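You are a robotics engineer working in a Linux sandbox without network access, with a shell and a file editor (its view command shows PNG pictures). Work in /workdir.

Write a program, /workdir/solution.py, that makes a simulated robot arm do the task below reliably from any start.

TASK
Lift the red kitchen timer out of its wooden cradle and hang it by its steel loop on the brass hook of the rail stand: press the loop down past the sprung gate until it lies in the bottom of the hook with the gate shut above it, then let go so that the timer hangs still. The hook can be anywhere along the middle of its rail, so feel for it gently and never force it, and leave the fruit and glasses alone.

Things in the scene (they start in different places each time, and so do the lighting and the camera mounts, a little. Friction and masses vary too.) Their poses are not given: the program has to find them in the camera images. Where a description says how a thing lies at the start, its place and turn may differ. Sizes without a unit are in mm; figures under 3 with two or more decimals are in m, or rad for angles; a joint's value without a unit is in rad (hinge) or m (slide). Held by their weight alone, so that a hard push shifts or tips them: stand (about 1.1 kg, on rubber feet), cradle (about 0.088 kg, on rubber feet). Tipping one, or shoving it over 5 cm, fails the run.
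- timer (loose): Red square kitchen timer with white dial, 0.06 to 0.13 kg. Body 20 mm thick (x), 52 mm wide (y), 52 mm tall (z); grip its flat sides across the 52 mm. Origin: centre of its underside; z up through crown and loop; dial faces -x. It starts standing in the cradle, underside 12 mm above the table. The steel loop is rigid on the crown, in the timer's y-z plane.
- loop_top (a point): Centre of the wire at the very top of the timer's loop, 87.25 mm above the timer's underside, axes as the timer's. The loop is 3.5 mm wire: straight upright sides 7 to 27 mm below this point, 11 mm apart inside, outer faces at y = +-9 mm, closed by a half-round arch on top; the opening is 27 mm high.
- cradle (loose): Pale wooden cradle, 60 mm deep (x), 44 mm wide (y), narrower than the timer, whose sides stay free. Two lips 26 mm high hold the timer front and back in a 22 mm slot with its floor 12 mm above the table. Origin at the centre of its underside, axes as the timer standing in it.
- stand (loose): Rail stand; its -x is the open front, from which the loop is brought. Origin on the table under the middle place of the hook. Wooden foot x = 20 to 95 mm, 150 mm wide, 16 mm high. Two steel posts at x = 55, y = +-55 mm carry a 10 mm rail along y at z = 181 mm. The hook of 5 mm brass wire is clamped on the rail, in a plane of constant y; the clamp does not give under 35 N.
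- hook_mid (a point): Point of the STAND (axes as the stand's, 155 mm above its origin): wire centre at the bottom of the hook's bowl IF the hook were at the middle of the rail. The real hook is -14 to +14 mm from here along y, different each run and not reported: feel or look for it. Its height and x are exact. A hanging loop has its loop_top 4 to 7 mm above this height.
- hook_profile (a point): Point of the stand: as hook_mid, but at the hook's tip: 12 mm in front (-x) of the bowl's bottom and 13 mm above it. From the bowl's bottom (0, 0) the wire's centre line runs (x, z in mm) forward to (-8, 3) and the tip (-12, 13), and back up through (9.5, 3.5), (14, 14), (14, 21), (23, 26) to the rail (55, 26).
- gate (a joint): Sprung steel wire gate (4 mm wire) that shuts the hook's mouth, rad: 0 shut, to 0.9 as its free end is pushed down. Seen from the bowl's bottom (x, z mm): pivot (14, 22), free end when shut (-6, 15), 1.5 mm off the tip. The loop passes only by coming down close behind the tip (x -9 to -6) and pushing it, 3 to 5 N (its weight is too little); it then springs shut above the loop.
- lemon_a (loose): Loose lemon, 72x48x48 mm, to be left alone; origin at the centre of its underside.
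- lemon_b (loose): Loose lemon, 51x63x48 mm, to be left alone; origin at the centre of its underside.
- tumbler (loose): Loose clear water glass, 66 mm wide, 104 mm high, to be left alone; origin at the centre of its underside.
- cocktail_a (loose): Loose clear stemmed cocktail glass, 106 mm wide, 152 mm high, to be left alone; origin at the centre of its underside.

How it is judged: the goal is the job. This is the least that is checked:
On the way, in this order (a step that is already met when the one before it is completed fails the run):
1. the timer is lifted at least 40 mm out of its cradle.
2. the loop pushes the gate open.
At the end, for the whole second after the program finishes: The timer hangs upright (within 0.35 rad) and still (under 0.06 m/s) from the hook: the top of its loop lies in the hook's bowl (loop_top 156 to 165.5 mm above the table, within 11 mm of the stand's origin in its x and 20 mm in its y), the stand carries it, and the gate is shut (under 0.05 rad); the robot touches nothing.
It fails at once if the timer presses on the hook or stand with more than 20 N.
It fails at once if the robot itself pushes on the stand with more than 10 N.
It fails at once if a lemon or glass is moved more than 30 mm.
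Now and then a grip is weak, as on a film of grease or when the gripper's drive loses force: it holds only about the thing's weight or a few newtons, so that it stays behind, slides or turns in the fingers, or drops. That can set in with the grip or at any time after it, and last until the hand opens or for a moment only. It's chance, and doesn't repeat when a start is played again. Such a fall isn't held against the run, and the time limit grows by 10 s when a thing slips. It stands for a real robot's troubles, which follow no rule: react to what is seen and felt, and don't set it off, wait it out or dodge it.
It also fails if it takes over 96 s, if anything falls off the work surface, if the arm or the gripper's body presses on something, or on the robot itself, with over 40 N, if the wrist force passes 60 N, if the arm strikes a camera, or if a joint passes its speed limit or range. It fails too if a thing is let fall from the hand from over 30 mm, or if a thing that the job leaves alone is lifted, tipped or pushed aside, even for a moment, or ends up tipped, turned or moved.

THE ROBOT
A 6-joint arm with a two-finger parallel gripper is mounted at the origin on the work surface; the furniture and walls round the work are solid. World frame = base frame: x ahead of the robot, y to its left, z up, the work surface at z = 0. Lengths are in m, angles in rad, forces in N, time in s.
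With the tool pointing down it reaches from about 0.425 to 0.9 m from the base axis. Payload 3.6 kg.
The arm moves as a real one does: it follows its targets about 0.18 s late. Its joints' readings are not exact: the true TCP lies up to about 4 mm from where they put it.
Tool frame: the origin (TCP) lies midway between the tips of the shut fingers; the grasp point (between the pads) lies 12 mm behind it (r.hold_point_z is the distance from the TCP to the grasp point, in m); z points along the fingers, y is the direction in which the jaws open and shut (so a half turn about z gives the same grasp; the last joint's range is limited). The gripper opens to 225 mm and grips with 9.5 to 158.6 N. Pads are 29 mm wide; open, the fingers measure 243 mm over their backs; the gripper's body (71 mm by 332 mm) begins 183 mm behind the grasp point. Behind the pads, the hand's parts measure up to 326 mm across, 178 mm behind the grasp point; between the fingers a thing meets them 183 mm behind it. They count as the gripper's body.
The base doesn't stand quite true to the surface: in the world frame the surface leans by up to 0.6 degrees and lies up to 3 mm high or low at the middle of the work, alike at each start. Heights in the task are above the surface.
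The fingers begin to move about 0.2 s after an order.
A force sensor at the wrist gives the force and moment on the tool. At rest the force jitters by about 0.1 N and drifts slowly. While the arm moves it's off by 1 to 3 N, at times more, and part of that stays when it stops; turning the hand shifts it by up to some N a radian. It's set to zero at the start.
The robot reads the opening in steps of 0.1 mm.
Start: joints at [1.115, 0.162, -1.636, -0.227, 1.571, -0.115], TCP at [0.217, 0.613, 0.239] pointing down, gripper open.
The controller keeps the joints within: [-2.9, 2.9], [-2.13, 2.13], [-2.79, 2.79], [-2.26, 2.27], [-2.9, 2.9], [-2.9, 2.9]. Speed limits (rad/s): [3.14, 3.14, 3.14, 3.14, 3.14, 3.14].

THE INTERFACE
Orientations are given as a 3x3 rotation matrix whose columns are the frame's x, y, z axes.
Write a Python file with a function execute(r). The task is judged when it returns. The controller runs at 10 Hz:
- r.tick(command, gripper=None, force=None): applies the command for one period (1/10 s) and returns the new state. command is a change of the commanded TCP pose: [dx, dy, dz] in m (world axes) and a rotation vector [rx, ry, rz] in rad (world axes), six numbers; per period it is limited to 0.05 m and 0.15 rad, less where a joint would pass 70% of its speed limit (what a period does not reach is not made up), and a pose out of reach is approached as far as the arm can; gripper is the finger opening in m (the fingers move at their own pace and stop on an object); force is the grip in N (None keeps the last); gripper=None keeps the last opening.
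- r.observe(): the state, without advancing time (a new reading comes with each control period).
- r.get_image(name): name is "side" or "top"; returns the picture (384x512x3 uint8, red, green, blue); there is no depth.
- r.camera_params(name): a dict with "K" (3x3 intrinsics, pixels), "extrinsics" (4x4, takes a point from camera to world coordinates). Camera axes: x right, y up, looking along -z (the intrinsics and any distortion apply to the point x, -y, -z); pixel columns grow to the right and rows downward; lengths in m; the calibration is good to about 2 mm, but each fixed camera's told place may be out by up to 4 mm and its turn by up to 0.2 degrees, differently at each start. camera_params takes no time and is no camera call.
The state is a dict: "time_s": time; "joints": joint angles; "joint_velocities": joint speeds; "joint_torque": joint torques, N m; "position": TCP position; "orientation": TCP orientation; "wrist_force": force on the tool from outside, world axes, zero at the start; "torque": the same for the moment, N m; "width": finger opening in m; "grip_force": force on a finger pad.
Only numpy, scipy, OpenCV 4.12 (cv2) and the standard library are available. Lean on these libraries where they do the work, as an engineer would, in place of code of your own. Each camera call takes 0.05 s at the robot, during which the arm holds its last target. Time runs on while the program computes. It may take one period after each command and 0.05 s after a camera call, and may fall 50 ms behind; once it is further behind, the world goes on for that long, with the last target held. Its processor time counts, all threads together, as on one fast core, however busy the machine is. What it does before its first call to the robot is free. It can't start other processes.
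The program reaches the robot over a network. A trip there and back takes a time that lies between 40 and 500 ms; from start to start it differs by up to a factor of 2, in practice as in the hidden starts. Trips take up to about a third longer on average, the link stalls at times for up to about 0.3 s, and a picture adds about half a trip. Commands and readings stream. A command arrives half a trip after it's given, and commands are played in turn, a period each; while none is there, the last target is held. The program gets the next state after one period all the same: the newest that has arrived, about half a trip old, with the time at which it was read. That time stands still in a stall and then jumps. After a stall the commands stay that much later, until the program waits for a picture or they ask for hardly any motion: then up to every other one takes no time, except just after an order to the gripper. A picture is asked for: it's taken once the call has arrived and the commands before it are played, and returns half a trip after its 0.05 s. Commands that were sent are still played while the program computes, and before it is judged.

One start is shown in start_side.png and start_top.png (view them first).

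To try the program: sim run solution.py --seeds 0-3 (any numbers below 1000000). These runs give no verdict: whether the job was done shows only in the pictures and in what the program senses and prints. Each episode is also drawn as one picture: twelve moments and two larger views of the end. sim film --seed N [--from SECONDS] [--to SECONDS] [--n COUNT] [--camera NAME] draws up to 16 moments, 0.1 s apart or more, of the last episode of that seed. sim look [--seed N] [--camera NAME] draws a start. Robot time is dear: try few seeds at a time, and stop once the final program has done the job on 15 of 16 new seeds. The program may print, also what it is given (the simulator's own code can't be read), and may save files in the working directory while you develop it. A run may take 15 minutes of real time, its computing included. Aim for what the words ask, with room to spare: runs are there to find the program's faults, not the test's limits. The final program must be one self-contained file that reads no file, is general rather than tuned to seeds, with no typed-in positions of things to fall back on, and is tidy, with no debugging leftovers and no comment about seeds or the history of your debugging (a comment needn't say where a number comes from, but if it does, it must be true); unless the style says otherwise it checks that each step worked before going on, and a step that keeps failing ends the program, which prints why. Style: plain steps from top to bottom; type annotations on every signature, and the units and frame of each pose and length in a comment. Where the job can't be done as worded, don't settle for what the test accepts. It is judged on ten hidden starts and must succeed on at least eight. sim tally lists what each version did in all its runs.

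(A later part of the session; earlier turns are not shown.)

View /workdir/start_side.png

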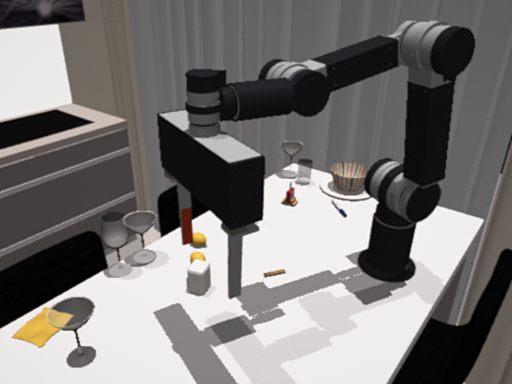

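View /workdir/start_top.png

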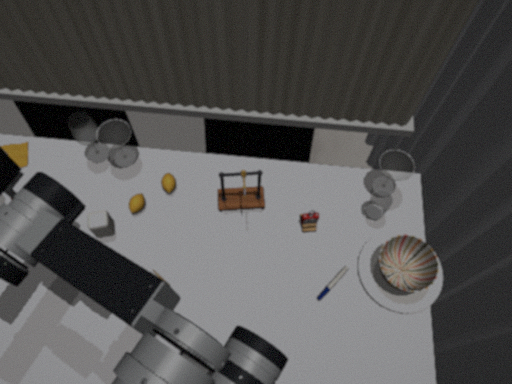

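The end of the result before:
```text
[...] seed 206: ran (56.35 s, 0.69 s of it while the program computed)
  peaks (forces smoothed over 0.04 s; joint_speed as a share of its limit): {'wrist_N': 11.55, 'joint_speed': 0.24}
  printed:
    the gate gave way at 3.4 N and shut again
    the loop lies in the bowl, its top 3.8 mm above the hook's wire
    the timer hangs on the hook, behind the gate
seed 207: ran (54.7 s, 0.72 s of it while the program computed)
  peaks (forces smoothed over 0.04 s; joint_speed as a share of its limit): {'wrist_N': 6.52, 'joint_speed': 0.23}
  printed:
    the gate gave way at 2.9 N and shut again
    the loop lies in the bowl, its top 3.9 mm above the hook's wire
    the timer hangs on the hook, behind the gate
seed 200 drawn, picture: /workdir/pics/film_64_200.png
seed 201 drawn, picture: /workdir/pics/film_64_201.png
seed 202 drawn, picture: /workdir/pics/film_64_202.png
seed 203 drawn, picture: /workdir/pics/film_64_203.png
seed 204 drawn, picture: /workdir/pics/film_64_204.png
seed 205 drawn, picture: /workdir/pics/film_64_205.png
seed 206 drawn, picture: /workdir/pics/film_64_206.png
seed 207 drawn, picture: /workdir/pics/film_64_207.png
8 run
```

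```bash
cd /workdir && sim run solution.py --seeds 208-215
```

View /workdir/pics/film_64_206.png

```text
seed 208: ran (89.09 s, 0.82 s of it while the program computed)
  peaks (forces smoothed over 0.04 s; joint_speed as a share of its limit): {'wrist_N': 13.08, 'joint_speed': 0.27}
  printed:
    attempt 1 failed at 29.3 s: the loop finds no room beside the hook
    the gate gave way at 3.6 N and shut again
    the loop lies in the bowl, its top 4.6 mm above the hook's wire
    the timer hangs on the hook, behind the gate
seed 209: ran (58.95 s, 0.4 s of it while the program computed)
  peaks (forces smoothed over 0.04 s; joint_speed as a share of its limit): {'wrist_N': 8.17, 'joint_speed': 0.29}
  printed:
    the gate gave way at 3.2 N and shut again
    the loop lies in the bowl, its top 4.2 mm above the hook's wire
    the timer hangs on the hook, behind the gate
seed 210: ran (61.07 s, 0.62 s of it while the program computed)
  peaks (forces smoothed over 0.04 s; joint_speed as a share of its limit): {'wrist_N': 9.38, 'joint_speed': 0.27}
  printed:
    the gate gave way at 3.2 N and shut again
    the loop lies in the bowl, its top 4.2 mm above the hook's wire
    the timer hangs on the hook, behind the gate
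seed 211: ran (62.71 s, 0.55 s of it while the program computed)
  peaks (forces smoothed over 0.04 s; joint_speed as a share of its limit): {'wrist_N': 8.15, 'joint_speed': 0.27}
  printed:
    the gate gave way at 3.2 N and shut again
    the loop lies in the bowl, its top 3.9 mm above the hook's wire
    the timer hangs on the hook, behind the gate
seed 212: ran (59.95 s, 0.63 s of it while the program computed)
  peaks (forces smoothed over 0.04 s; joint_speed as a share of its limit): {'wrist_N': 7.92, 'joint_speed': 0.22}
  printed:
    the gate gave way at 3.2 N and shut again
    the loop lies in the bowl, its top 3.9 mm above the hook's wire
    the timer hangs on the hook, behind the gate
seed 213: ran (54.52 s, 0.64 s of it while the program computed)
  peaks (forces smoothed over 0.04 s; joint_speed as a share of its limit): {'wrist_N': 8.52, 'joint_speed': 0.27}
  printed:
    the gate gave way at 3.4 N and shut again
    the loop lies in the bowl, its top 4.0 mm above the hook's wire
    the timer hangs on the hook, behind the gate
seed 214: ran (57.88 s, 0.69 s of it while the program computed)
  peaks (forces smoothed over 0.04 s; joint_speed as a share of its limit): {'wrist_N': 9.14, 'joint_speed': 0.24}
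  printed:
    the gate gave way at 3.0 N and shut again
    the loop lies in the bowl, its top 4.2 mm above the hook's wire
    the timer hangs on the hook, behind the gate
seed 215: ran (56.01 s, 0.53 s of it while the program computed)
  peaks (forces smoothed over 0.04 s; joint_speed as a share of its limit): {'wrist_N': 7.64, 'joint_speed': 0.25}
  printed:
    the gate gave way at 3.4 N and shut again
    the loop lies in the bowl, its top 3.9 mm above the hook's wire
    the timer hangs on the hook, behind the gate
seed 208 drawn, picture: /workdir/pics/film_72_208.png
seed 209 drawn, picture: /workdir/pics/film_72_209.png
seed 210 drawn, picture: /workdir/pics/film_72_210.png
seed 211 drawn, picture: /workdir/pics/film_72_211.png
seed 212 drawn, picture: /workdir/pics/film_72_212.png
seed 213 drawn, picture: /workdir/pics/film_72_213.png
seed 214 drawn, picture: /workdir/pics/film_72_214.png
seed 215 drawn, picture: /workdir/pics/film_72_215.png
8 run
```

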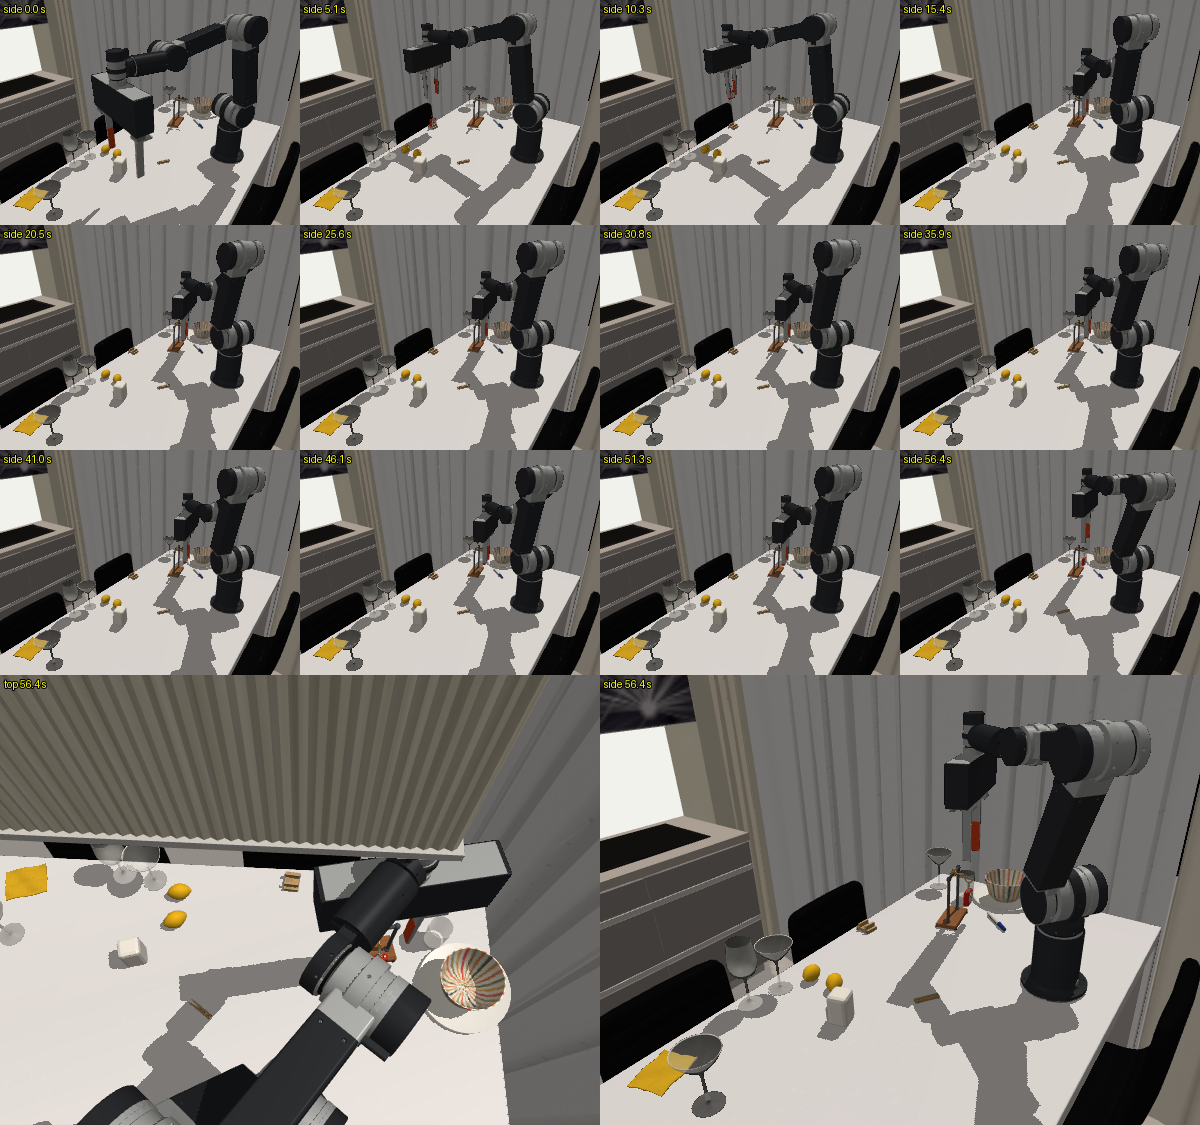

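View /workdir/pics/film_72_208.png

```bash
cd /workdir && sed -n 292,340p solution.py; cat wrap.py; cat pl.py; cat pk.py
```

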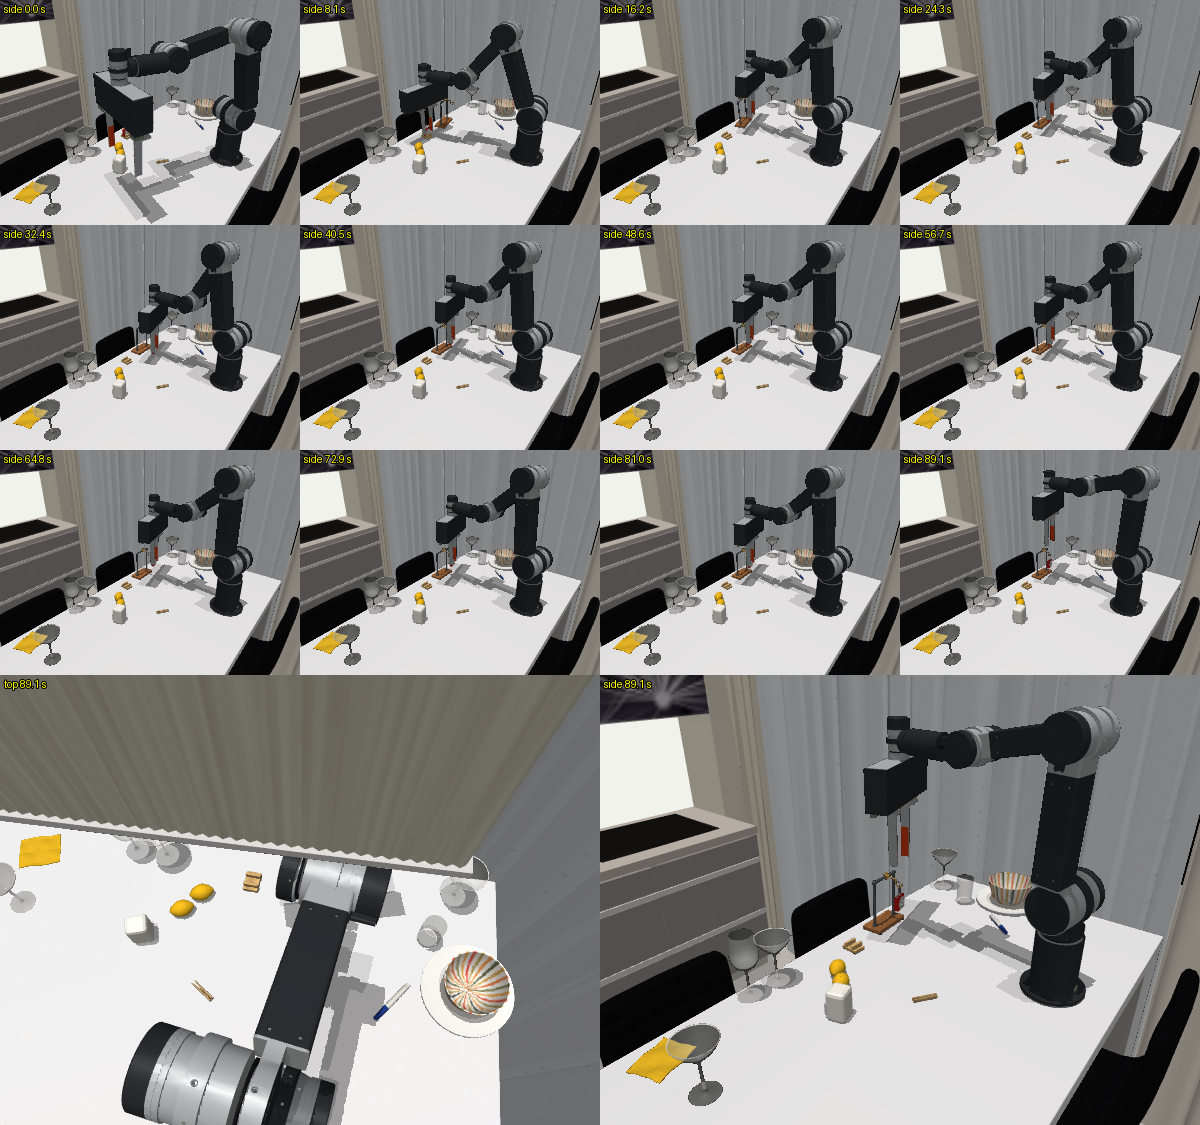

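```text

    def creep(self, path: list, speed: float) -> Iterator[Array]:
        """Follow points (world, m) at a steady speed, yielding the TCP (world, m) of each new reading."""
        for start, goal in itertools.pairwise([self.target, *path]):
            count = int(np.linalg.norm(goal - start) / speed / PERIOD) + 1
            for position in np.linspace(start, goal, count + 1)[1:]:
                if self.step(position):
                    yield self.state["position"]
        for _ in range(10):
            if self.step(self.target):
                yield self.state["position"]
            if np.linalg.norm(self.state["position"] - self.target) < MM:
                break

    def feel(self, goal: Array, speed: float = 0.004, force: float = 1.2, back: float = 0.002,
             firm: bool = True) -> Optional[Array]:
        """Creep towards goal (world, m) until something pushes back, then aim for back (m) short of it.

        Returns the TCP at first touch (world, m), or None if the way was free. A touch needs two
        like readings some time apart, because a joint that breaks loose makes the sensor ring.
        With firm, a weak grip is a failure: the touch would turn the timer instead of being felt.
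        """
        self.idle_force = self.settle()
        direction = (goal - self.target) / np.linalg.norm(goal - self.target)
        before = touch = self.state["position"]
        first_push, first_time = np.zeros(3), 0.0
        for position in self.creep([goal], speed):
            if firm and self.state["grip_force"] < WEAK:
                raise StepFailed("the grip has gone weak")
            push = self.push() if np.linalg.norm(self.push()) > force else np.zeros(3)
            if push @ first_push < 0.7 * force ** 2:
                touch, first_push, first_time = (before + position) / 2, push, self.state["time_s"]
            elif self.state["time_s"] - first_time > 0.7 * PERIOD:
                self.step(touch - back * direction)
                return touch
            before = position
        return None

    def draw_off(self, goal: Array) -> Optional[Array]:
        """Creep towards goal (world, m) until nothing pushes that way; returns the TCP there (world, m), if so."""
        direction = (goal - self.target) / np.linalg.norm(goal - self.target)
        before = self.state["position"]
        for position in self.creep([goal], 0.003):
            if self.push() @ direction < 0.8:
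                return (before + position) / 2
            before = position
        return None

    def open_hand(self) -> None:

_execute=execute
FAULT=None;STOP=93
def execute(r):
    import pickle,os,traceback,sys
    np.set_printoptions(precision=3,suppress=True)
    class P:
        def __init__(s): s.L=[];s.t='';s.h=None;s.c=r.observe()['position'].copy();s.im=[];s.hook=None;s.n=0;s.done=False
        def tick(s,c,**k):
            s.n+=1
            if s.L and s.L[-1]["time_s"]>STOP: raise RuntimeError("dev stop")
            if FAULT: k=FAULT(s,c,k)
            st=r.tick(c,**k); s.c=s.c+np.array(c[:3])
            h=(s.hook.tcp(0,0,0),s.hook.axes) if s.hook else None
            s.L.append(dict(st,cmd=s.c,tag=s.t,h=h)); return st
        def get_image(s,n):
            im=r.get_image(n); s.im.append((n,im)); return im
        def __getattr__(s,n): return getattr(r,n)
    p=P();G=globals()
    def wrap(name):
        f=G[name]
        def g(*a,**k):
            p.t=name;p.n=0
            for x in a:
                if isinstance(x,Hook): p.hook=x
            o=f(*a,**k)
            if name.startswith('find') or name=='press_down': print(name,o)
            if name=='feel_tip': print('shift',p.hook.shift)
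            return o
        G[name]=g
    for n in 'find_stand find_cradled_timer find_lost_timer pick_up stand_upright regrip_on_table carry_under_hook feel_side feel_underside feel_tip thread_loop press_down regrip_on_gate let_go_in_bowl'.split(): wrap(n)
    ff=Arm.feel
    def feel(self,*a,**k):
        o=ff(self,*a,**k)
        if o is not None: print(' touch',p.t,p.hook.loop(o).round(1),'t=%.1f'%self.state['time_s'])
        return o
    Arm.feel=feel
    try: _execute(p)
    except Exception: traceback.print_exc(file=sys.stdout)
    finally:
        k=len(os.listdir('data')); print('log',k)
        pickle.dump((p.L,p.im,{n:r.camera_params(n) for n in('top','side')}),open(f'data/r{k}.pkl','wb'))
_do=Arm.draw_off
def _d(self,g):
    p=self.state['position'];o=_do(self,g);print(' parted',None if o is None else ((o-p)*1e3).round(1));return o
Arm.draw_off=_d
import pickle,sys,numpy as np
np.set_printoptions(precision=1,suppress=True,linewidth=200,floatmode='fixed',sign=' ')
L,_,_=pickle.load(open(f'data/r{sys.argv[1]}.pkl','rb'))
last=None
for s in L:
    if s['tag']!=last: last=s['tag'];f0=s['wrist_force'];t0=s['torque'];print('==',last,s['time_s'])
    O,Rs=s['h'] or (np.zeros(3),s['orientation']@np.diag([1,-1,-1]))
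    if s['tag'] in sys.argv[2:]: print('%.2f'%s['time_s'],Rs.T@(s['cmd']-O)*1e3,Rs.T@(s['position']-O)*1e3,Rs.T@(s['wrist_force']-f0),Rs.T@(s['torque']-t0)*100,'%.1f %.1f'%(s['width']*1e3,s['grip_force']))
import pickle,sys,numpy as np,itertools
for k in sys.argv[1:]:
    L,_,_=pickle.load(open(f'data/r{k}.pkl','rb'))
    o=[]
    for t,g in itertools.groupby(L,lambda s:s['tag']):
        g=list(g);F=np.array([s['wrist_force'] for s in g]);o.append('%s@%.1f:%.1f'%(t,g[0]['time_s'],np.linalg.norm(F-np.median(F,0),axis=1).max()))
    print(k,' '.join(o))
```

```bash
cd /workdir && cat solution.py wrap.py | sed 's/STOP=93/STOP=32/' > dev.py; sim run dev.py --seeds 208; N=$(ls data | wc -l); python3 pl.py $((N-1)) feel_side
```

```text
seed 208: ran (33.82 s, 0.8 s of it while the program computed)
  peaks (forces smoothed over 0.04 s; joint_speed as a share of its limit): {'wrist_N': 14.41, 'joint_speed': 0.27}
  printed:
    find_stand [ 0.57  -0.038  0.267  0.014]
    find_cradled_timer TimerPose(place=array([0.6  , 0.19 , 0.012]), yaw=np.float64(-0.07376722237489328), flat=False)
     touch feel_side [  4.6  11.8 -12. ] t=22.9
     touch feel_side [ -0.1  21.4 -15.7] t=24.9
     touch feel_side [  1.9  27.3 -14.5] t=29.0
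    attempt 1 failed at 29.4 s: the loop finds no room beside the hook
    Traceback (most recent call last):
      File "/workdir/dev.py", line 704, in execute
        try: _execute(p)
             ~~~~~~~~^^^
      File "/workdir/dev.py", line 663, in execute
        hang_timer(r)
        ~~~~~~~~~~^^^
      File "/workdir/dev.py", line 631, in hang_timer
        regrip_on_table(arm, hook)
        ~~~~~~~~~~~~~~~^^^^^^^^^^^
      File "/workdir/dev.py", line 692, in g
        o=f(*a,**k)
      File "/workdir/dev.py", line 471, in regrip_on_table
        set_down(arm, at_height(arm.target, GRIP_HEIGHT))
        ~~~~~~~~^^^^^^^^^^^^^^^^^^^^^^^^^^^^^^^^^^^^^^^^^
      File "/workdir/dev.py", line 433, in set_down
        arm.move(place, speed=0.045)
        ~~~~~~~~^^^^^^^^^^^^^^^^^^^^
      File "/workdir/dev.py", line 277, in move
        self.step(start + part * (position - start), Rotation.from_rotvec(part * spin).as_matrix() @ start_turn)
        ~~~~~~~~~^^^^^^^^^^^^^^^^^^^^^^^^^^^^^^^^^^^^^^^^^^^^^^^^^^^^^^^^^^^^^^^^^^^^^^^^^^^^^^^^^^^^^^^^^^^^^^^
      File "/workdir/dev.py", line 263, in step
        self.state = self.r.tick([*(position - self.target), *spin], **gripper)
                     ~~~~~~~~~~~^^^^^^^^^^^^^^^^^^^^^^^^^^^^^^^^^^^^^^^^^^^^^^^
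      File "/workdir/dev.py", line 677, in tick
        if s.L and s.L[-1]["time_s"]>STOP: raise RuntimeError("dev stop")
                                           ^^^^^^^^^^^^^^^^^^^^^^^^^^^^^^
    RuntimeError: dev stop
    log 42
seed 208 drawn, picture: /workdir/pics/film_73_208.png
1 run
== pick_up 1.525
== carry_under_hook 8.3833
== feel_side 13.7833
13.78 [  0.0   0.0 -13.0] [-14.2  -1.1 -11.6] [ 0.0  0.0  0.0] [ 0.0  0.0  0.0] 51.8 51.0
13.88 [  0.0   0.0 -13.0] [ -9.5  -1.4 -11.3] [ 0.4 -3.2  1.6] [-86.6   0.9  -6.7] 51.9 50.2
13.97 [  0.0   0.0 -13.0] [ -5.5  -1.5 -11.2] [-0.4 -4.2  2.6] [-104.7    7.7   -8.1] 51.9 50.3
14.02 [  0.0   0.0 -13.0] [ -3.6  -1.5 -11.2] [ 0.2 -4.6  2.0] [-110.4    4.2   -8.8] 51.9 50.2
14.18 [  0.0   0.0 -13.0] [  0.3  -1.6 -11.1] [ 0.4 -4.0  3.0] [-107.4   -0.1   -7.4] 51.9 50.2
14.29 [  0.0   0.0 -13.0] [  0.9  -1.4 -11.4] [ 0.5 -3.3  0.9] [-84.8  -4.0  -5.0] 51.9 50.2
14.38 [  0.0   0.0 -13.0] [  1.3  -1.4 -11.3] [ 0.5 -3.2  1.5] [-84.5  -3.8  -5.7] 51.9 50.2
14.47 [  0.0   0.0 -13.0] [  1.5  -1.4 -11.2] [ 0.3 -3.1  1.9] [-82.7  -0.3  -6.6] 51.9 50.2
14.54 [  0.0   0.0 -13.0] [  1.6  -1.4 -11.2] [ 1.5 -2.8  0.4] [-70.6 -23.9  -3.3] 51.9 50.2
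14.64 [  0.0   0.0 -13.0] [  1.6  -1.4 -11.3] [ 0.9 -3.1  0.9] [-79.8 -11.4  -4.2] 51.9 50.2
14.78 [  0.0   0.0 -13.0] [  1.6  -1.4 -11.3] [ 0.9 -3.0  0.9] [-80.7 -11.4  -4.1] 51.9 50.2
14.89 [  0.0   0.0 -13.0] [  1.6  -1.4 -11.3] [ 0.5 -3.2  0.7] [-80.6 -11.0  -4.6] 51.9 50.2
14.98 [  0.0   0.0 -13.0] [  1.6  -1.4 -11.3] [ 0.9 -3.1  0.7] [-80.2 -10.8  -4.4] 51.9 50.2
15.07 [  0.0   0.0 -13.0] [  1.6  -1.4 -11.3] [ 0.7 -3.1  0.8] [-80.2 -10.7  -5.0] 51.9 50.2
15.18 [  0.0   0.0 -13.0] [  1.6  -1.4 -11.3] [ 0.7 -3.1  0.7] [-81.0 -10.3  -4.0] 51.9 50.2
15.28 [  0.0   0.0 -13.0] [  1.6  -1.4 -11.3] [ 0.8 -3.0  0.8] [-80.7 -10.7  -4.5] 51.9 50.2
15.38 [  0.0   0.0 -13.0] [  1.6  -1.4 -11.3] [ 0.7 -3.2  0.9] [-80.2 -10.9  -4.8] 51.9 50.2
15.49 [  0.0   0.0 -13.0] [  1.6  -1.4 -11.3] [ 0.8 -3.2  1.0] [-80.8 -10.9  -4.6] 51.9 50.2
15.59 [  0.0   0.0 -13.0] [  1.6  -1.4 -11.3] [ 1.0 -3.1  0.7] [-81.2 -11.3  -4.8] 51.9 50.2
15.69 [  0.0   0.0 -13.0] [  1.6  -1.4 -11.3] [ 0.8 -3.1  0.7] [-81.1 -11.4  -4.5] 51.9 50.2
15.79 [  0.0   0.0 -13.0] [  1.6  -1.4 -11.3] [ 0.9 -3.0  1.0] [-80.4 -10.0  -3.7] 51.9 50.2
15.80 [  0.0   0.0 -13.0] [  1.6  -1.4 -11.3] [ 0.9 -3.3  0.7] [-80.4 -11.4  -4.6] 51.9 50.2
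15.80 [  0.0   0.0 -13.0] [  1.6  -1.4 -11.3] [ 0.9 -3.3  0.7] [-80.4 -11.4  -4.6] 51.9 50.2
16.06 [  0.0   0.0 -13.0] [  1.6  -1.4 -11.3] [ 1.0 -3.1  0.8] [-81.1 -10.1  -4.8] 51.9 50.2
16.12 [  0.0   0.0 -13.0] [  1.6  -1.4 -11.3] [ 0.8 -3.2  1.0] [-80.7 -10.7  -4.6] 51.9 50.2
16.29 [ -0.0   0.4 -13.0] [  1.6  -1.4 -11.3] [ 0.7 -3.2  0.9] [-80.5 -10.9  -5.4] 51.9 50.2
16.39 [ -0.0   1.4 -13.0] [  1.6  -1.4 -11.3] [ 0.7 -3.0  0.7] [-80.9 -10.1  -3.9] 51.9 50.2
16.49 [  0.0   3.0 -13.0] [  1.6  -1.4 -11.3] [ 0.9 -3.2  0.9] [-79.9  -9.9  -5.2] 51.9 50.2
16.59 [ -0.0   5.0 -13.0] [  1.6  -1.4 -11.3] [ 0.9 -3.1  1.0] [-80.7 -10.3  -4.2] 51.9 50.2
16.63 [ -0.0   7.2 -13.0] [  1.6  -1.4 -11.3] [ 0.8 -3.1  0.9] [-80.6 -10.8  -4.8] 51.9 50.2
16.79 [  0.0   9.5 -13.0] [  1.8  -0.7 -11.3] [-0.1 -4.5  2.4] [-115.4    9.8   -8.6] 51.9 50.2
16.88 [ -0.0  11.5 -13.0] [  2.1   0.3 -11.3] [-0.7 -4.7  4.0] [-126.5   22.2   -9.8] 51.9 50.3
16.99 [  0.0  13.1 -13.0] [  2.6   1.9 -11.3] [-0.1 -4.6  2.9] [-113.5   11.5   -8.1] 51.9 50.2
17.08 [  0.0  14.1 -13.0] [  3.1   3.5 -11.3] [ 0.4 -4.2  2.5] [-100.8    0.3   -6.4] 51.9 50.2
17.18 [ -0.0  14.5 -13.0] [  3.6   5.3 -11.3] [-0.2 -3.7  0.9] [-82.6   3.0  -5.1] 51.9 50.2
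17.27 [ -0.0  14.5 -13.0] [  4.2   7.1 -11.3] [ 1.7 -3.0 -0.8] [-59.3 -33.4  -0.2] 51.9 50.1
17.37 [ -0.0  14.5 -13.0] [  4.7   8.7 -11.3] [ 0.2 -3.5  1.4] [-82.2  -0.0  -4.5] 51.9 50.2
17.48 [ -0.0  14.5 -13.0] [  5.1  10.1 -11.3] [ 0.3 -3.4  1.8] [-86.5   2.7  -6.2] 51.9 50.2
17.57 [ -0.0  14.5 -13.0] [  4.7  11.2 -11.9] [ 1.0 -2.2 -0.9] [-49.2 -17.5  -2.0] 51.9 50.1
17.67 [ -0.0  14.5 -13.0] [  4.5  11.6 -12.1] [ 1.0 -2.7 -0.2] [-58.7 -13.5  -2.3] 51.9 50.1
17.77 [ -0.0  14.5 -13.0] [  4.5  11.8 -12.1] [ 0.5 -3.4  0.9] [-76.9  -3.6  -4.0] 51.9 50.1
17.88 [ -0.0  14.5 -13.0] [  4.5  11.8 -12.1] [ 0.4 -3.4  0.9] [-80.8  -1.1  -5.1] 51.9 50.2
17.99 [ -0.0  14.5 -13.0] [  4.5  11.8 -12.1] [ 0.2 -3.7  0.8] [-82.3  -0.9  -4.5] 51.9 50.2
18.09 [ -0.0  14.5 -13.0] [  4.5  11.8 -12.1] [ 0.3 -3.7  0.8] [-82.0  -0.8  -4.9] 51.9 50.2
18.15 [ -0.0  14.5 -13.0] [  4.5  11.8 -12.1] [ 0.4 -3.7  0.9] [-81.1  -0.1  -4.9] 51.9 50.2
18.27 [ -0.0  14.5 -13.0] [  4.5  11.8 -12.1] [ 0.2 -3.6  0.9] [-81.8  -0.8  -4.6] 51.9 50.2
18.35 [ -0.0  14.5 -13.0] [  4.5  11.8 -12.1] [ 0.2 -3.6  0.8] [-82.1  -0.8  -4.9] 51.9 50.2
18.48 [ -0.0  14.5 -13.0] [  4.5  11.8 -12.1] [ 0.4 -3.7  0.8] [-81.9  -1.0  -4.6] 51.9 50.2
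18.53 [ -0.0  14.5 -13.0] [  4.5  11.8 -12.1] [ 0.4 -3.8  0.9] [-81.7  -0.1  -4.0] 51.9 50.2
18.68 [ -0.0  14.5 -13.0] [  4.5  11.8 -12.1] [ 0.3 -3.6  0.7] [-81.4  -0.8  -4.8] 51.9 50.2
18.78 [ -0.0  14.5 -13.0] [  4.5  11.8 -12.1] [ 0.4 -3.6  0.9] [-81.6  -0.2  -4.8] 51.9 50.2
18.88 [ -0.0  14.5 -13.0] [  4.5  11.8 -12.1] [ 0.3 -3.5  0.9] [-81.7  -0.3  -4.8] 51.9 50.2
18.98 [ -0.0  14.5 -13.0] [  4.5  11.8 -12.1] [ 0.4 -3.6  1.0] [-81.7  -0.5  -4.9] 51.9 50.2
19.05 [ -0.0  14.5 -13.0] [  4.5  11.8 -12.1] [ 0.4 -3.5  0.7] [-81.6  -0.1  -4.8] 51.9 50.2
19.18 [ -0.0  14.5 -13.0] [  4.5  11.8 -12.1] [ 0.3 -3.5  1.1] [-81.4  -0.2  -4.6] 51.9 50.2
19.25 [ -0.0  14.5 -13.0] [  4.5  11.8 -12.1] [ 0.3 -3.6  1.0] [-81.4  -0.5  -4.8] 51.9 50.2
19.38 [ -0.0  14.5 -13.0] [  4.5  11.8 -12.1] [ 0.3 -3.7  0.7] [-82.2  -0.5  -4.4] 51.9 50.2
19.48 [ -0.0  14.5 -13.0] [  4.5  11.8 -12.1] [ 0.3 -3.5  1.0] [-82.1  -0.2  -5.0] 51.9 50.2
19.58 [ -0.0  14.5 -13.0] [  4.5  11.8 -12.1] [ 0.3 -3.7  0.8] [-82.1  -0.8  -4.9] 51.9 50.2
19.67 [ -0.0  14.5 -13.0] [  4.5  11.8 -12.1] [ 0.7 -3.6  0.9] [-81.5  -0.3  -4.7] 51.9 50.2
19.75 [ -0.0  14.5 -13.0] [  4.5  11.8 -12.1] [ 0.4 -3.7  0.7] [-82.0  -1.1  -5.1] 51.9 50.2
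19.88 [ -0.0  14.5 -13.0] [  4.5  11.8 -12.1] [ 0.5 -3.6  0.8] [-82.1  -0.4  -5.5] 51.9 50.2
19.98 [ -0.0  14.5 -13.0] [  4.5  11.8 -12.1] [ 0.2 -3.5  0.8] [-82.0  -0.8  -4.2] 51.9 50.2
20.08 [ -0.0  14.5 -13.0] [  4.5  11.8 -12.1] [ 0.4 -3.8  0.9] [-82.2  -0.9  -4.6] 51.9 50.2
20.18 [ -0.0  14.5 -13.0] [  4.5  11.8 -12.1] [ 0.5 -3.7  0.9] [-82.0  -0.1  -4.8] 51.9 50.2
20.27 [ -0.0  14.5 -13.0] [  4.5  11.8 -12.1] [ 0.3 -3.6  1.1] [-82.4  -0.9  -5.4] 51.9 50.2
20.35 [ -0.0  14.5 -13.0] [  4.5  11.8 -12.1] [ 0.5 -3.6  0.8] [-80.8  -0.3  -4.1] 51.9 50.2
20.48 [ -0.0  14.5 -13.0] [  4.5  11.8 -12.1] [ 0.3 -3.9  1.0] [-82.4  -0.4  -5.2] 51.9 50.2
20.57 [ -0.0  14.5 -13.0] [  4.5  11.8 -12.1] [ 0.5 -3.6  0.8] [-81.6  -0.2  -4.7] 51.9 50.2
20.69 [ -0.0  14.5 -13.0] [  4.5  11.8 -12.1] [ 0.1 -3.5  1.1] [-81.7  -0.2  -5.0] 51.9 50.2
20.77 [ -0.0  14.5 -13.0] [  4.5  11.8 -12.1] [ 0.3 -3.6  1.1] [-81.6  -0.4  -4.3] 51.9 50.2
20.89 [ -0.0  14.5 -13.0] [  4.5  11.8 -12.1] [ 0.3 -3.4  0.8] [-81.8  -0.4  -4.8] 51.9 50.2
20.98 [ -0.0  14.5 -13.0] [  4.5  11.8 -12.1] [ 0.3 -3.6  0.9] [-81.5   0.0  -4.9] 51.9 50.2
21.07 [ -0.0  14.5 -13.0] [  4.5  11.8 -12.1] [ 0.4 -3.7  0.9] [-82.0  -0.1  -5.1] 51.9 50.2
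21.19 [ -0.0  14.5 -13.0] [  4.5  11.8 -12.1] [ 0.3 -3.5  0.9] [-82.4  -0.5  -4.9] 51.9 50.2
21.24 [ -0.0  14.5 -13.0] [  4.5  11.8 -12.1] [ 0.4 -3.7  0.9] [-81.5  -0.2  -4.5] 51.9 50.2
21.38 [ -0.0  14.5 -13.0] [  4.5  11.8 -12.1] [ 0.4 -3.7  1.0] [-81.2  -0.3  -4.6] 51.9 50.2
21.48 [ -0.0  14.5 -13.0] [  4.5  11.8 -12.1] [ 0.3 -3.7  0.9] [-81.5  -0.6  -4.8] 51.9 50.2
21.59 [ -0.0  14.5 -13.0] [  4.5  11.8 -12.1] [ 0.4 -3.5  0.8] [-81.8  -0.2  -4.8] 51.9 50.2
21.68 [ -0.0  14.5 -13.0] [  4.5  11.8 -12.1] [ 0.5 -3.5  1.0] [-82.2  -0.5  -4.7] 51.9 50.2
21.77 [ -0.0  14.5 -13.0] [  4.5  11.8 -12.1] [ 0.3 -3.6  1.0] [-82.3  -0.8  -5.1] 51.9 50.2
21.88 [ -0.0  14.5 -13.0] [  4.5  11.8 -12.1] [ 0.4 -3.6  0.9] [-82.2   0.5  -5.3] 51.9 50.2
21.98 [ -0.0  14.5 -13.0] [  4.5  11.8 -12.1] [ 0.4 -3.5  0.7] [-81.4  -0.1  -5.5] 51.9 50.2
22.08 [ -0.0  14.5 -13.0] [  4.5  11.8 -12.1] [ 0.2 -3.7  0.9] [-81.6   0.4  -4.5] 51.9 50.2
22.19 [ -0.0  14.5 -13.0] [  4.5  11.8 -12.1] [ 0.4 -3.2  0.9] [-82.0  -0.2  -4.4] 51.9 50.2
22.29 [ -0.0  14.5 -12.4] [  4.5  11.8 -12.1] [ 0.4 -3.5  0.7] [-81.7  -1.0  -4.9] 51.9 50.2
22.34 [ -0.0  14.5 -11.8] [  4.5  11.8 -12.1] [ 0.4 -3.5  0.8] [-81.6  -0.5  -5.0] 51.9 50.2
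22.46 [ -0.0  14.5 -11.2] [  4.5  11.8 -12.1] [ 0.4 -3.6  0.9] [-81.3   0.0  -4.9] 51.9 50.2
22.59 [ -0.0  14.5 -10.6] [  4.5  11.8 -12.1] [ 0.4 -3.7  1.0] [-82.0  -0.4  -4.4] 51.9 50.2
22.69 [ -0.0  14.5 -10.0] [  4.6  11.8 -11.9] [ 2.5 -1.5 -2.8] [-19.6 -45.2   2.9] 51.9 50.0
22.77 [-0.0 14.5 -9.4] [  4.5  11.9 -11.6] [ 4.1 -1.2 -6.0] [  8.3 -87.4   8.7] 51.8 50.0
22.85 [  4.6  11.8 -14.0] [  3.5  12.7 -11.5] [ 4.7 -0.3 -7.2] [  28.7 -106.8   11.4] 51.8 49.9
22.99 [  4.1  12.7 -14.1] [  1.8  13.9 -10.8] [ 4.4  0.0 -6.7] [  27.4 -101.8   10.9] 51.8 49.9
23.02 [  3.0  15.2 -14.4] [  1.6  14.0 -10.5] [ 4.3 -0.3 -6.7] [  24.7 -100.9   10.7] 51.8 49.9
23.18 [  1.6  18.2 -14.7] [ 1.0 14.4 -9.6] [ 3.4 -0.1 -7.3] [ 21.2 -79.9  10.8] 51.8 49.9
23.23 [  0.4  20.6 -14.9] [ 1.0 14.4 -9.6] [ 3.7 -0.2 -7.0] [ 21.0 -87.5  10.1] 51.8 49.9
23.36 [ -0.0  21.5 -15.0] [  0.3  14.6 -12.3] [ 2.2 -0.7 -3.8] [ -7.6 -42.0   4.1] 51.8 49.9
23.49 [ -0.0  21.5 -15.0] [  2.2  14.8 -12.2] [ 1.8 -2.3 -2.0] [-44.7 -41.9   0.7] 51.9 50.0
23.58 [ -0.0  21.5 -15.0] [  3.0  16.0 -12.0] [ 1.8 -2.5 -0.9] [-53.4 -29.6  -0.5] 51.9 50.0
23.69 [ -0.0  21.5 -15.0] [  1.8  18.4 -13.6] [ 0.4 -2.3 -0.7] [-58.5   0.3  -2.7] 51.9 50.1
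23.78 [ -0.0  21.5 -15.0] [  0.7  20.1 -14.8] [ 0.1 -2.2 -0.8] [-56.0   3.3  -2.6] 51.9 50.2
23.88 [ -0.0  21.5 -15.0] [  0.1  20.9 -15.4] [ 0.0 -2.6 -0.2] [-59.2   9.6  -3.8] 51.9 50.2
23.98 [ -0.0  21.5 -15.0] [ -0.1  21.2 -15.7] [ 0.1 -2.6 -0.4] [-59.1   7.3  -3.9] 51.9 50.2
24.04 [ -0.0  21.5 -15.0] [ -0.1  21.3 -15.7] [-0.1 -3.0  0.0] [-62.4  10.7  -3.5] 51.9 50.2
24.15 [ -0.0  21.5 -14.4] [ -0.1  21.3 -15.8] [ 0.7 -2.5 -1.0] [-50.6  -6.0  -2.2] 51.9 50.2
24.28 [ -0.0  21.5 -13.8] [ -0.2  21.4 -15.8] [ 0.6 -2.7 -0.8] [-54.3  -1.0  -2.7] 51.9 50.2
24.39 [ -0.0  21.5 -13.3] [ -0.2  21.4 -15.8] [ 0.4 -2.5 -0.7] [-54.7  -0.9  -2.5] 51.9 50.2
24.44 [ -0.0  21.5 -12.7] [ -0.2  21.4 -15.8] [ 0.3 -2.5 -0.7] [-54.8  -0.8  -1.9] 51.9 50.2
24.57 [ -0.0  21.5 -12.1] [ -0.2  21.4 -15.8] [ 0.5 -2.5 -0.8] [-54.8  -0.9  -1.6] 51.9 50.2
24.64 [ -0.0  21.5 -11.5] [ -0.1  21.4 -15.6] [ 2.4 -2.2 -2.7] [-29.5 -45.5   2.4] 51.8 50.1
24.77 [ -0.0  21.5 -10.9] [  0.2  21.4 -14.8] [ 4.4 -0.1 -7.3] [ 23.8 -96.1  10.2] 51.8 49.9
24.88 [ -0.1  21.4 -17.7] [  0.7  21.4 -13.4] [ 4.4 -0.3 -6.8] [ 24.6 -92.6  11.2] 51.8 49.9
24.98 [ -0.1  22.4 -17.8] [  0.5  21.6 -12.5] [ 3.7 -0.2 -7.1] [ 21.7 -89.9  10.0] 51.8 49.9
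25.08 [ -0.1  25.0 -18.2] [ -0.3  22.0 -12.2] [ 4.2 -0.5 -7.0] [ 20.3 -92.9   9.9] 51.8 49.9
25.18 [ -0.0  27.5 -18.6] [ -0.6  22.1 -12.1] [ 3.6 -0.2 -6.9] [ 22.0 -82.9   9.7] 51.8 49.9
25.27 [  0.0  28.5 -18.7] [ -0.2  21.9 -11.8] [ 3.1  0.1 -6.6] [ 36.7 -78.8   9.5] 51.8 49.9
25.35 [  0.0  28.5 -18.7] [  1.1  21.6 -11.9] [ 3.9 -0.4 -4.9] [ 25.4 -77.8   7.7] 51.8 50.0
25.47 [  0.0  28.5 -18.7] [  1.3  22.7 -13.5] [ 0.0 -3.4  0.0] [-76.3  15.6  -5.3] 51.9 50.3
25.59 [  0.0  28.5 -18.7] [  1.6  25.0 -14.2] [ 0.6 -4.2  2.1] [-110.4   -0.9   -6.4] 51.9 50.3
25.69 [  0.0  28.5 -18.7] [  1.9  26.3 -14.3] [ 0.4 -4.9  3.0] [-134.9   -4.1   -7.2] 51.9 50.3
25.77 [  0.0  28.5 -18.7] [  2.1  26.8 -14.3] [ 0.4 -5.3  3.8] [-145.3   -3.5   -7.8] 51.9 50.3
25.89 [  0.0  28.5 -18.7] [  2.1  27.1 -14.3] [ 0.5 -5.4  3.8] [-151.9   -2.7   -8.7] 51.9 50.3
25.99 [  0.0  28.5 -18.7] [  2.2  27.2 -14.3] [ 0.5 -5.4  4.1] [-153.7   -1.3   -8.0] 51.9 50.3
26.08 [  0.0  28.5 -18.7] [  2.2  27.2 -14.3] [ 0.4 -5.5  3.8] [-154.7   -1.7   -8.2] 51.9 50.3
26.13 [  0.0  28.5 -18.7] [  2.2  27.2 -14.3] [ 0.5 -5.6  3.9] [-154.3   -1.8   -7.8] 51.9 50.3
26.23 [  0.0  28.5 -18.7] [  2.2  27.2 -14.3] [ 0.6 -5.8  4.0] [-155.3   -1.6   -8.6] 51.9 50.3
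26.39 [  0.0  28.5 -18.7] [  2.2  27.2 -14.3] [ 0.4 -5.4  4.1] [-155.1   -1.2   -8.1] 51.9 50.3
26.48 [  0.0  28.5 -18.7] [  2.2  27.2 -14.3] [ 0.3 -5.5  4.1] [-154.9   -1.5   -7.8] 51.9 50.3
26.59 [  0.0  28.5 -18.7] [  2.2  27.2 -14.3] [ 0.4 -5.7  4.1] [-155.0   -1.8   -8.7] 51.9 50.3
26.64 [  0.0  28.5 -18.7] [  2.2  27.2 -14.3] [ 0.6 -5.6  3.9] [-154.8   -1.9   -7.8] 51.9 50.3
26.78 [  0.0  28.5 -18.7] [  2.2  27.2 -14.3] [ 0.4 -5.6  4.0] [-154.6   -1.0   -7.9] 51.9 50.3
26.88 [  0.0  28.5 -18.7] [  2.2  27.2 -14.3] [ 0.4 -5.5  4.0] [-154.8   -2.0   -8.5] 51.9 50.3
26.97 [  0.0  28.5 -18.7] [  2.2  27.2 -14.3] [ 0.4 -5.5  4.0] [-155.3   -1.4   -8.6] 51.9 50.3
27.09 [  0.0  28.5 -18.7] [  2.2  27.2 -14.3] [ 0.6 -5.5  4.0] [-154.6   -0.9   -8.0] 51.9 50.3
27.19 [  0.0  28.5 -18.7] [  2.2  27.2 -14.3] [ 0.6 -5.7  4.0] [-154.9   -1.7   -8.1] 51.9 50.3
27.29 [  0.0  28.5 -18.7] [  2.2  27.2 -14.3] [ 0.4 -5.6  4.1] [-154.3   -1.9   -8.6] 51.9 50.3
27.38 [  0.0  28.5 -18.7] [  2.2  27.2 -14.3] [ 0.3 -5.5  3.9] [-154.7   -1.2   -7.7] 51.9 50.3
27.49 [  0.0  28.5 -18.7] [  2.2  27.2 -14.3] [ 0.5 -5.5  3.9] [-155.5   -2.0   -8.1] 51.9 50.3
27.56 [  0.0  28.5 -18.7] [  2.2  27.2 -14.3] [ 0.4 -5.6  4.1] [-155.2   -1.9   -8.1] 51.9 50.3
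27.65 [  0.0  28.5 -18.7] [  2.2  27.2 -14.3] [ 0.7 -5.5  4.0] [-155.4   -1.1   -8.4] 51.9 50.3
27.78 [  0.0  28.5 -18.7] [  2.2  27.2 -14.3] [ 0.4 -5.5  3.8] [-154.5   -1.9   -8.1] 51.9 50.3
27.89 [  0.0  28.5 -18.1] [  2.2  27.2 -14.3] [ 0.5 -5.6  4.0] [-154.9   -1.8   -8.2] 51.9 50.3
27.98 [  0.0  28.5 -17.5] [  2.2  27.2 -14.3] [ 0.3 -5.7  4.0] [-155.0   -1.9   -8.9] 51.9 50.3
28.07 [  0.0  28.5 -16.9] [  2.2  27.2 -14.3] [ 0.4 -5.6  4.2] [-154.6   -2.0   -8.9] 51.9 50.3
28.18 [  0.0  28.5 -16.3] [  2.2  27.2 -14.3] [ 0.4 -5.6  3.9] [-154.3   -2.0   -8.4] 51.9 50.3
28.22 [  0.0  28.5 -15.7] [  2.2  27.2 -14.3] [ 0.5 -5.5  4.0] [-155.3   -1.4   -8.3] 51.9 50.3
28.22 [  0.0  28.5 -15.2] [  2.2  27.2 -14.3] [ 0.5 -5.5  4.0] [-155.3   -1.4   -8.3] 51.9 50.3
28.47 [  0.0  28.5 -14.6] [  2.2  27.2 -14.3] [ 0.5 -5.6  4.2] [-155.4   -1.4   -8.3] 51.9 50.3
28.58 [  0.0  28.5 -14.0] [  2.2  27.2 -14.3] [ 0.4 -5.7  3.9] [-155.0   -1.6   -8.1] 51.9 50.3
28.68 [  0.0  28.5 -13.4] [  2.2  27.2 -14.3] [ 0.5 -5.6  4.4] [-155.5   -3.0   -8.5] 51.9 50.3
28.79 [  0.0  28.5 -12.8] [  1.6  27.4 -14.7] [ 2.9 -7.1  7.0] [-203.1  -66.6   -2.1] 51.9 50.1
28.88 [  0.0  28.5 -12.2] [  1.2  27.6 -15.0] [ 4.9 -8.1  6.9] [-218.0 -118.9    1.6] 51.9 49.9
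28.97 [  1.9  27.3 -16.5] [  0.5  28.0 -15.3] [ 5.5 -4.6  4.1] [-141.3 -136.8    7.3] 51.9 49.8
29.08 [  1.6  28.5 -16.7] [ -0.3  28.3 -15.3] [ 5.8 -4.8  2.0] [-128.8 -146.0   10.1] 51.9 49.8
29.18 [  0.9  31.4 -17.0] [ -0.9  28.6 -15.3] [ 6.6 -3.6  0.5] [-100.5 -157.1   12.3] 51.9 49.8
29.29 [  0.3  34.3 -17.4] [ -1.4  28.8 -15.3] [ 6.4 -4.0 -0.3] [-101.3 -156.2   12.1] 51.9 49.8
29.39 [  0.0  35.5 -17.5] [ -1.4  28.8 -15.3] [ 6.0 -3.8 -0.3] [ -99.3 -155.0   12.5] 51.9 49.8
== regrip_on_table 29.4583
```

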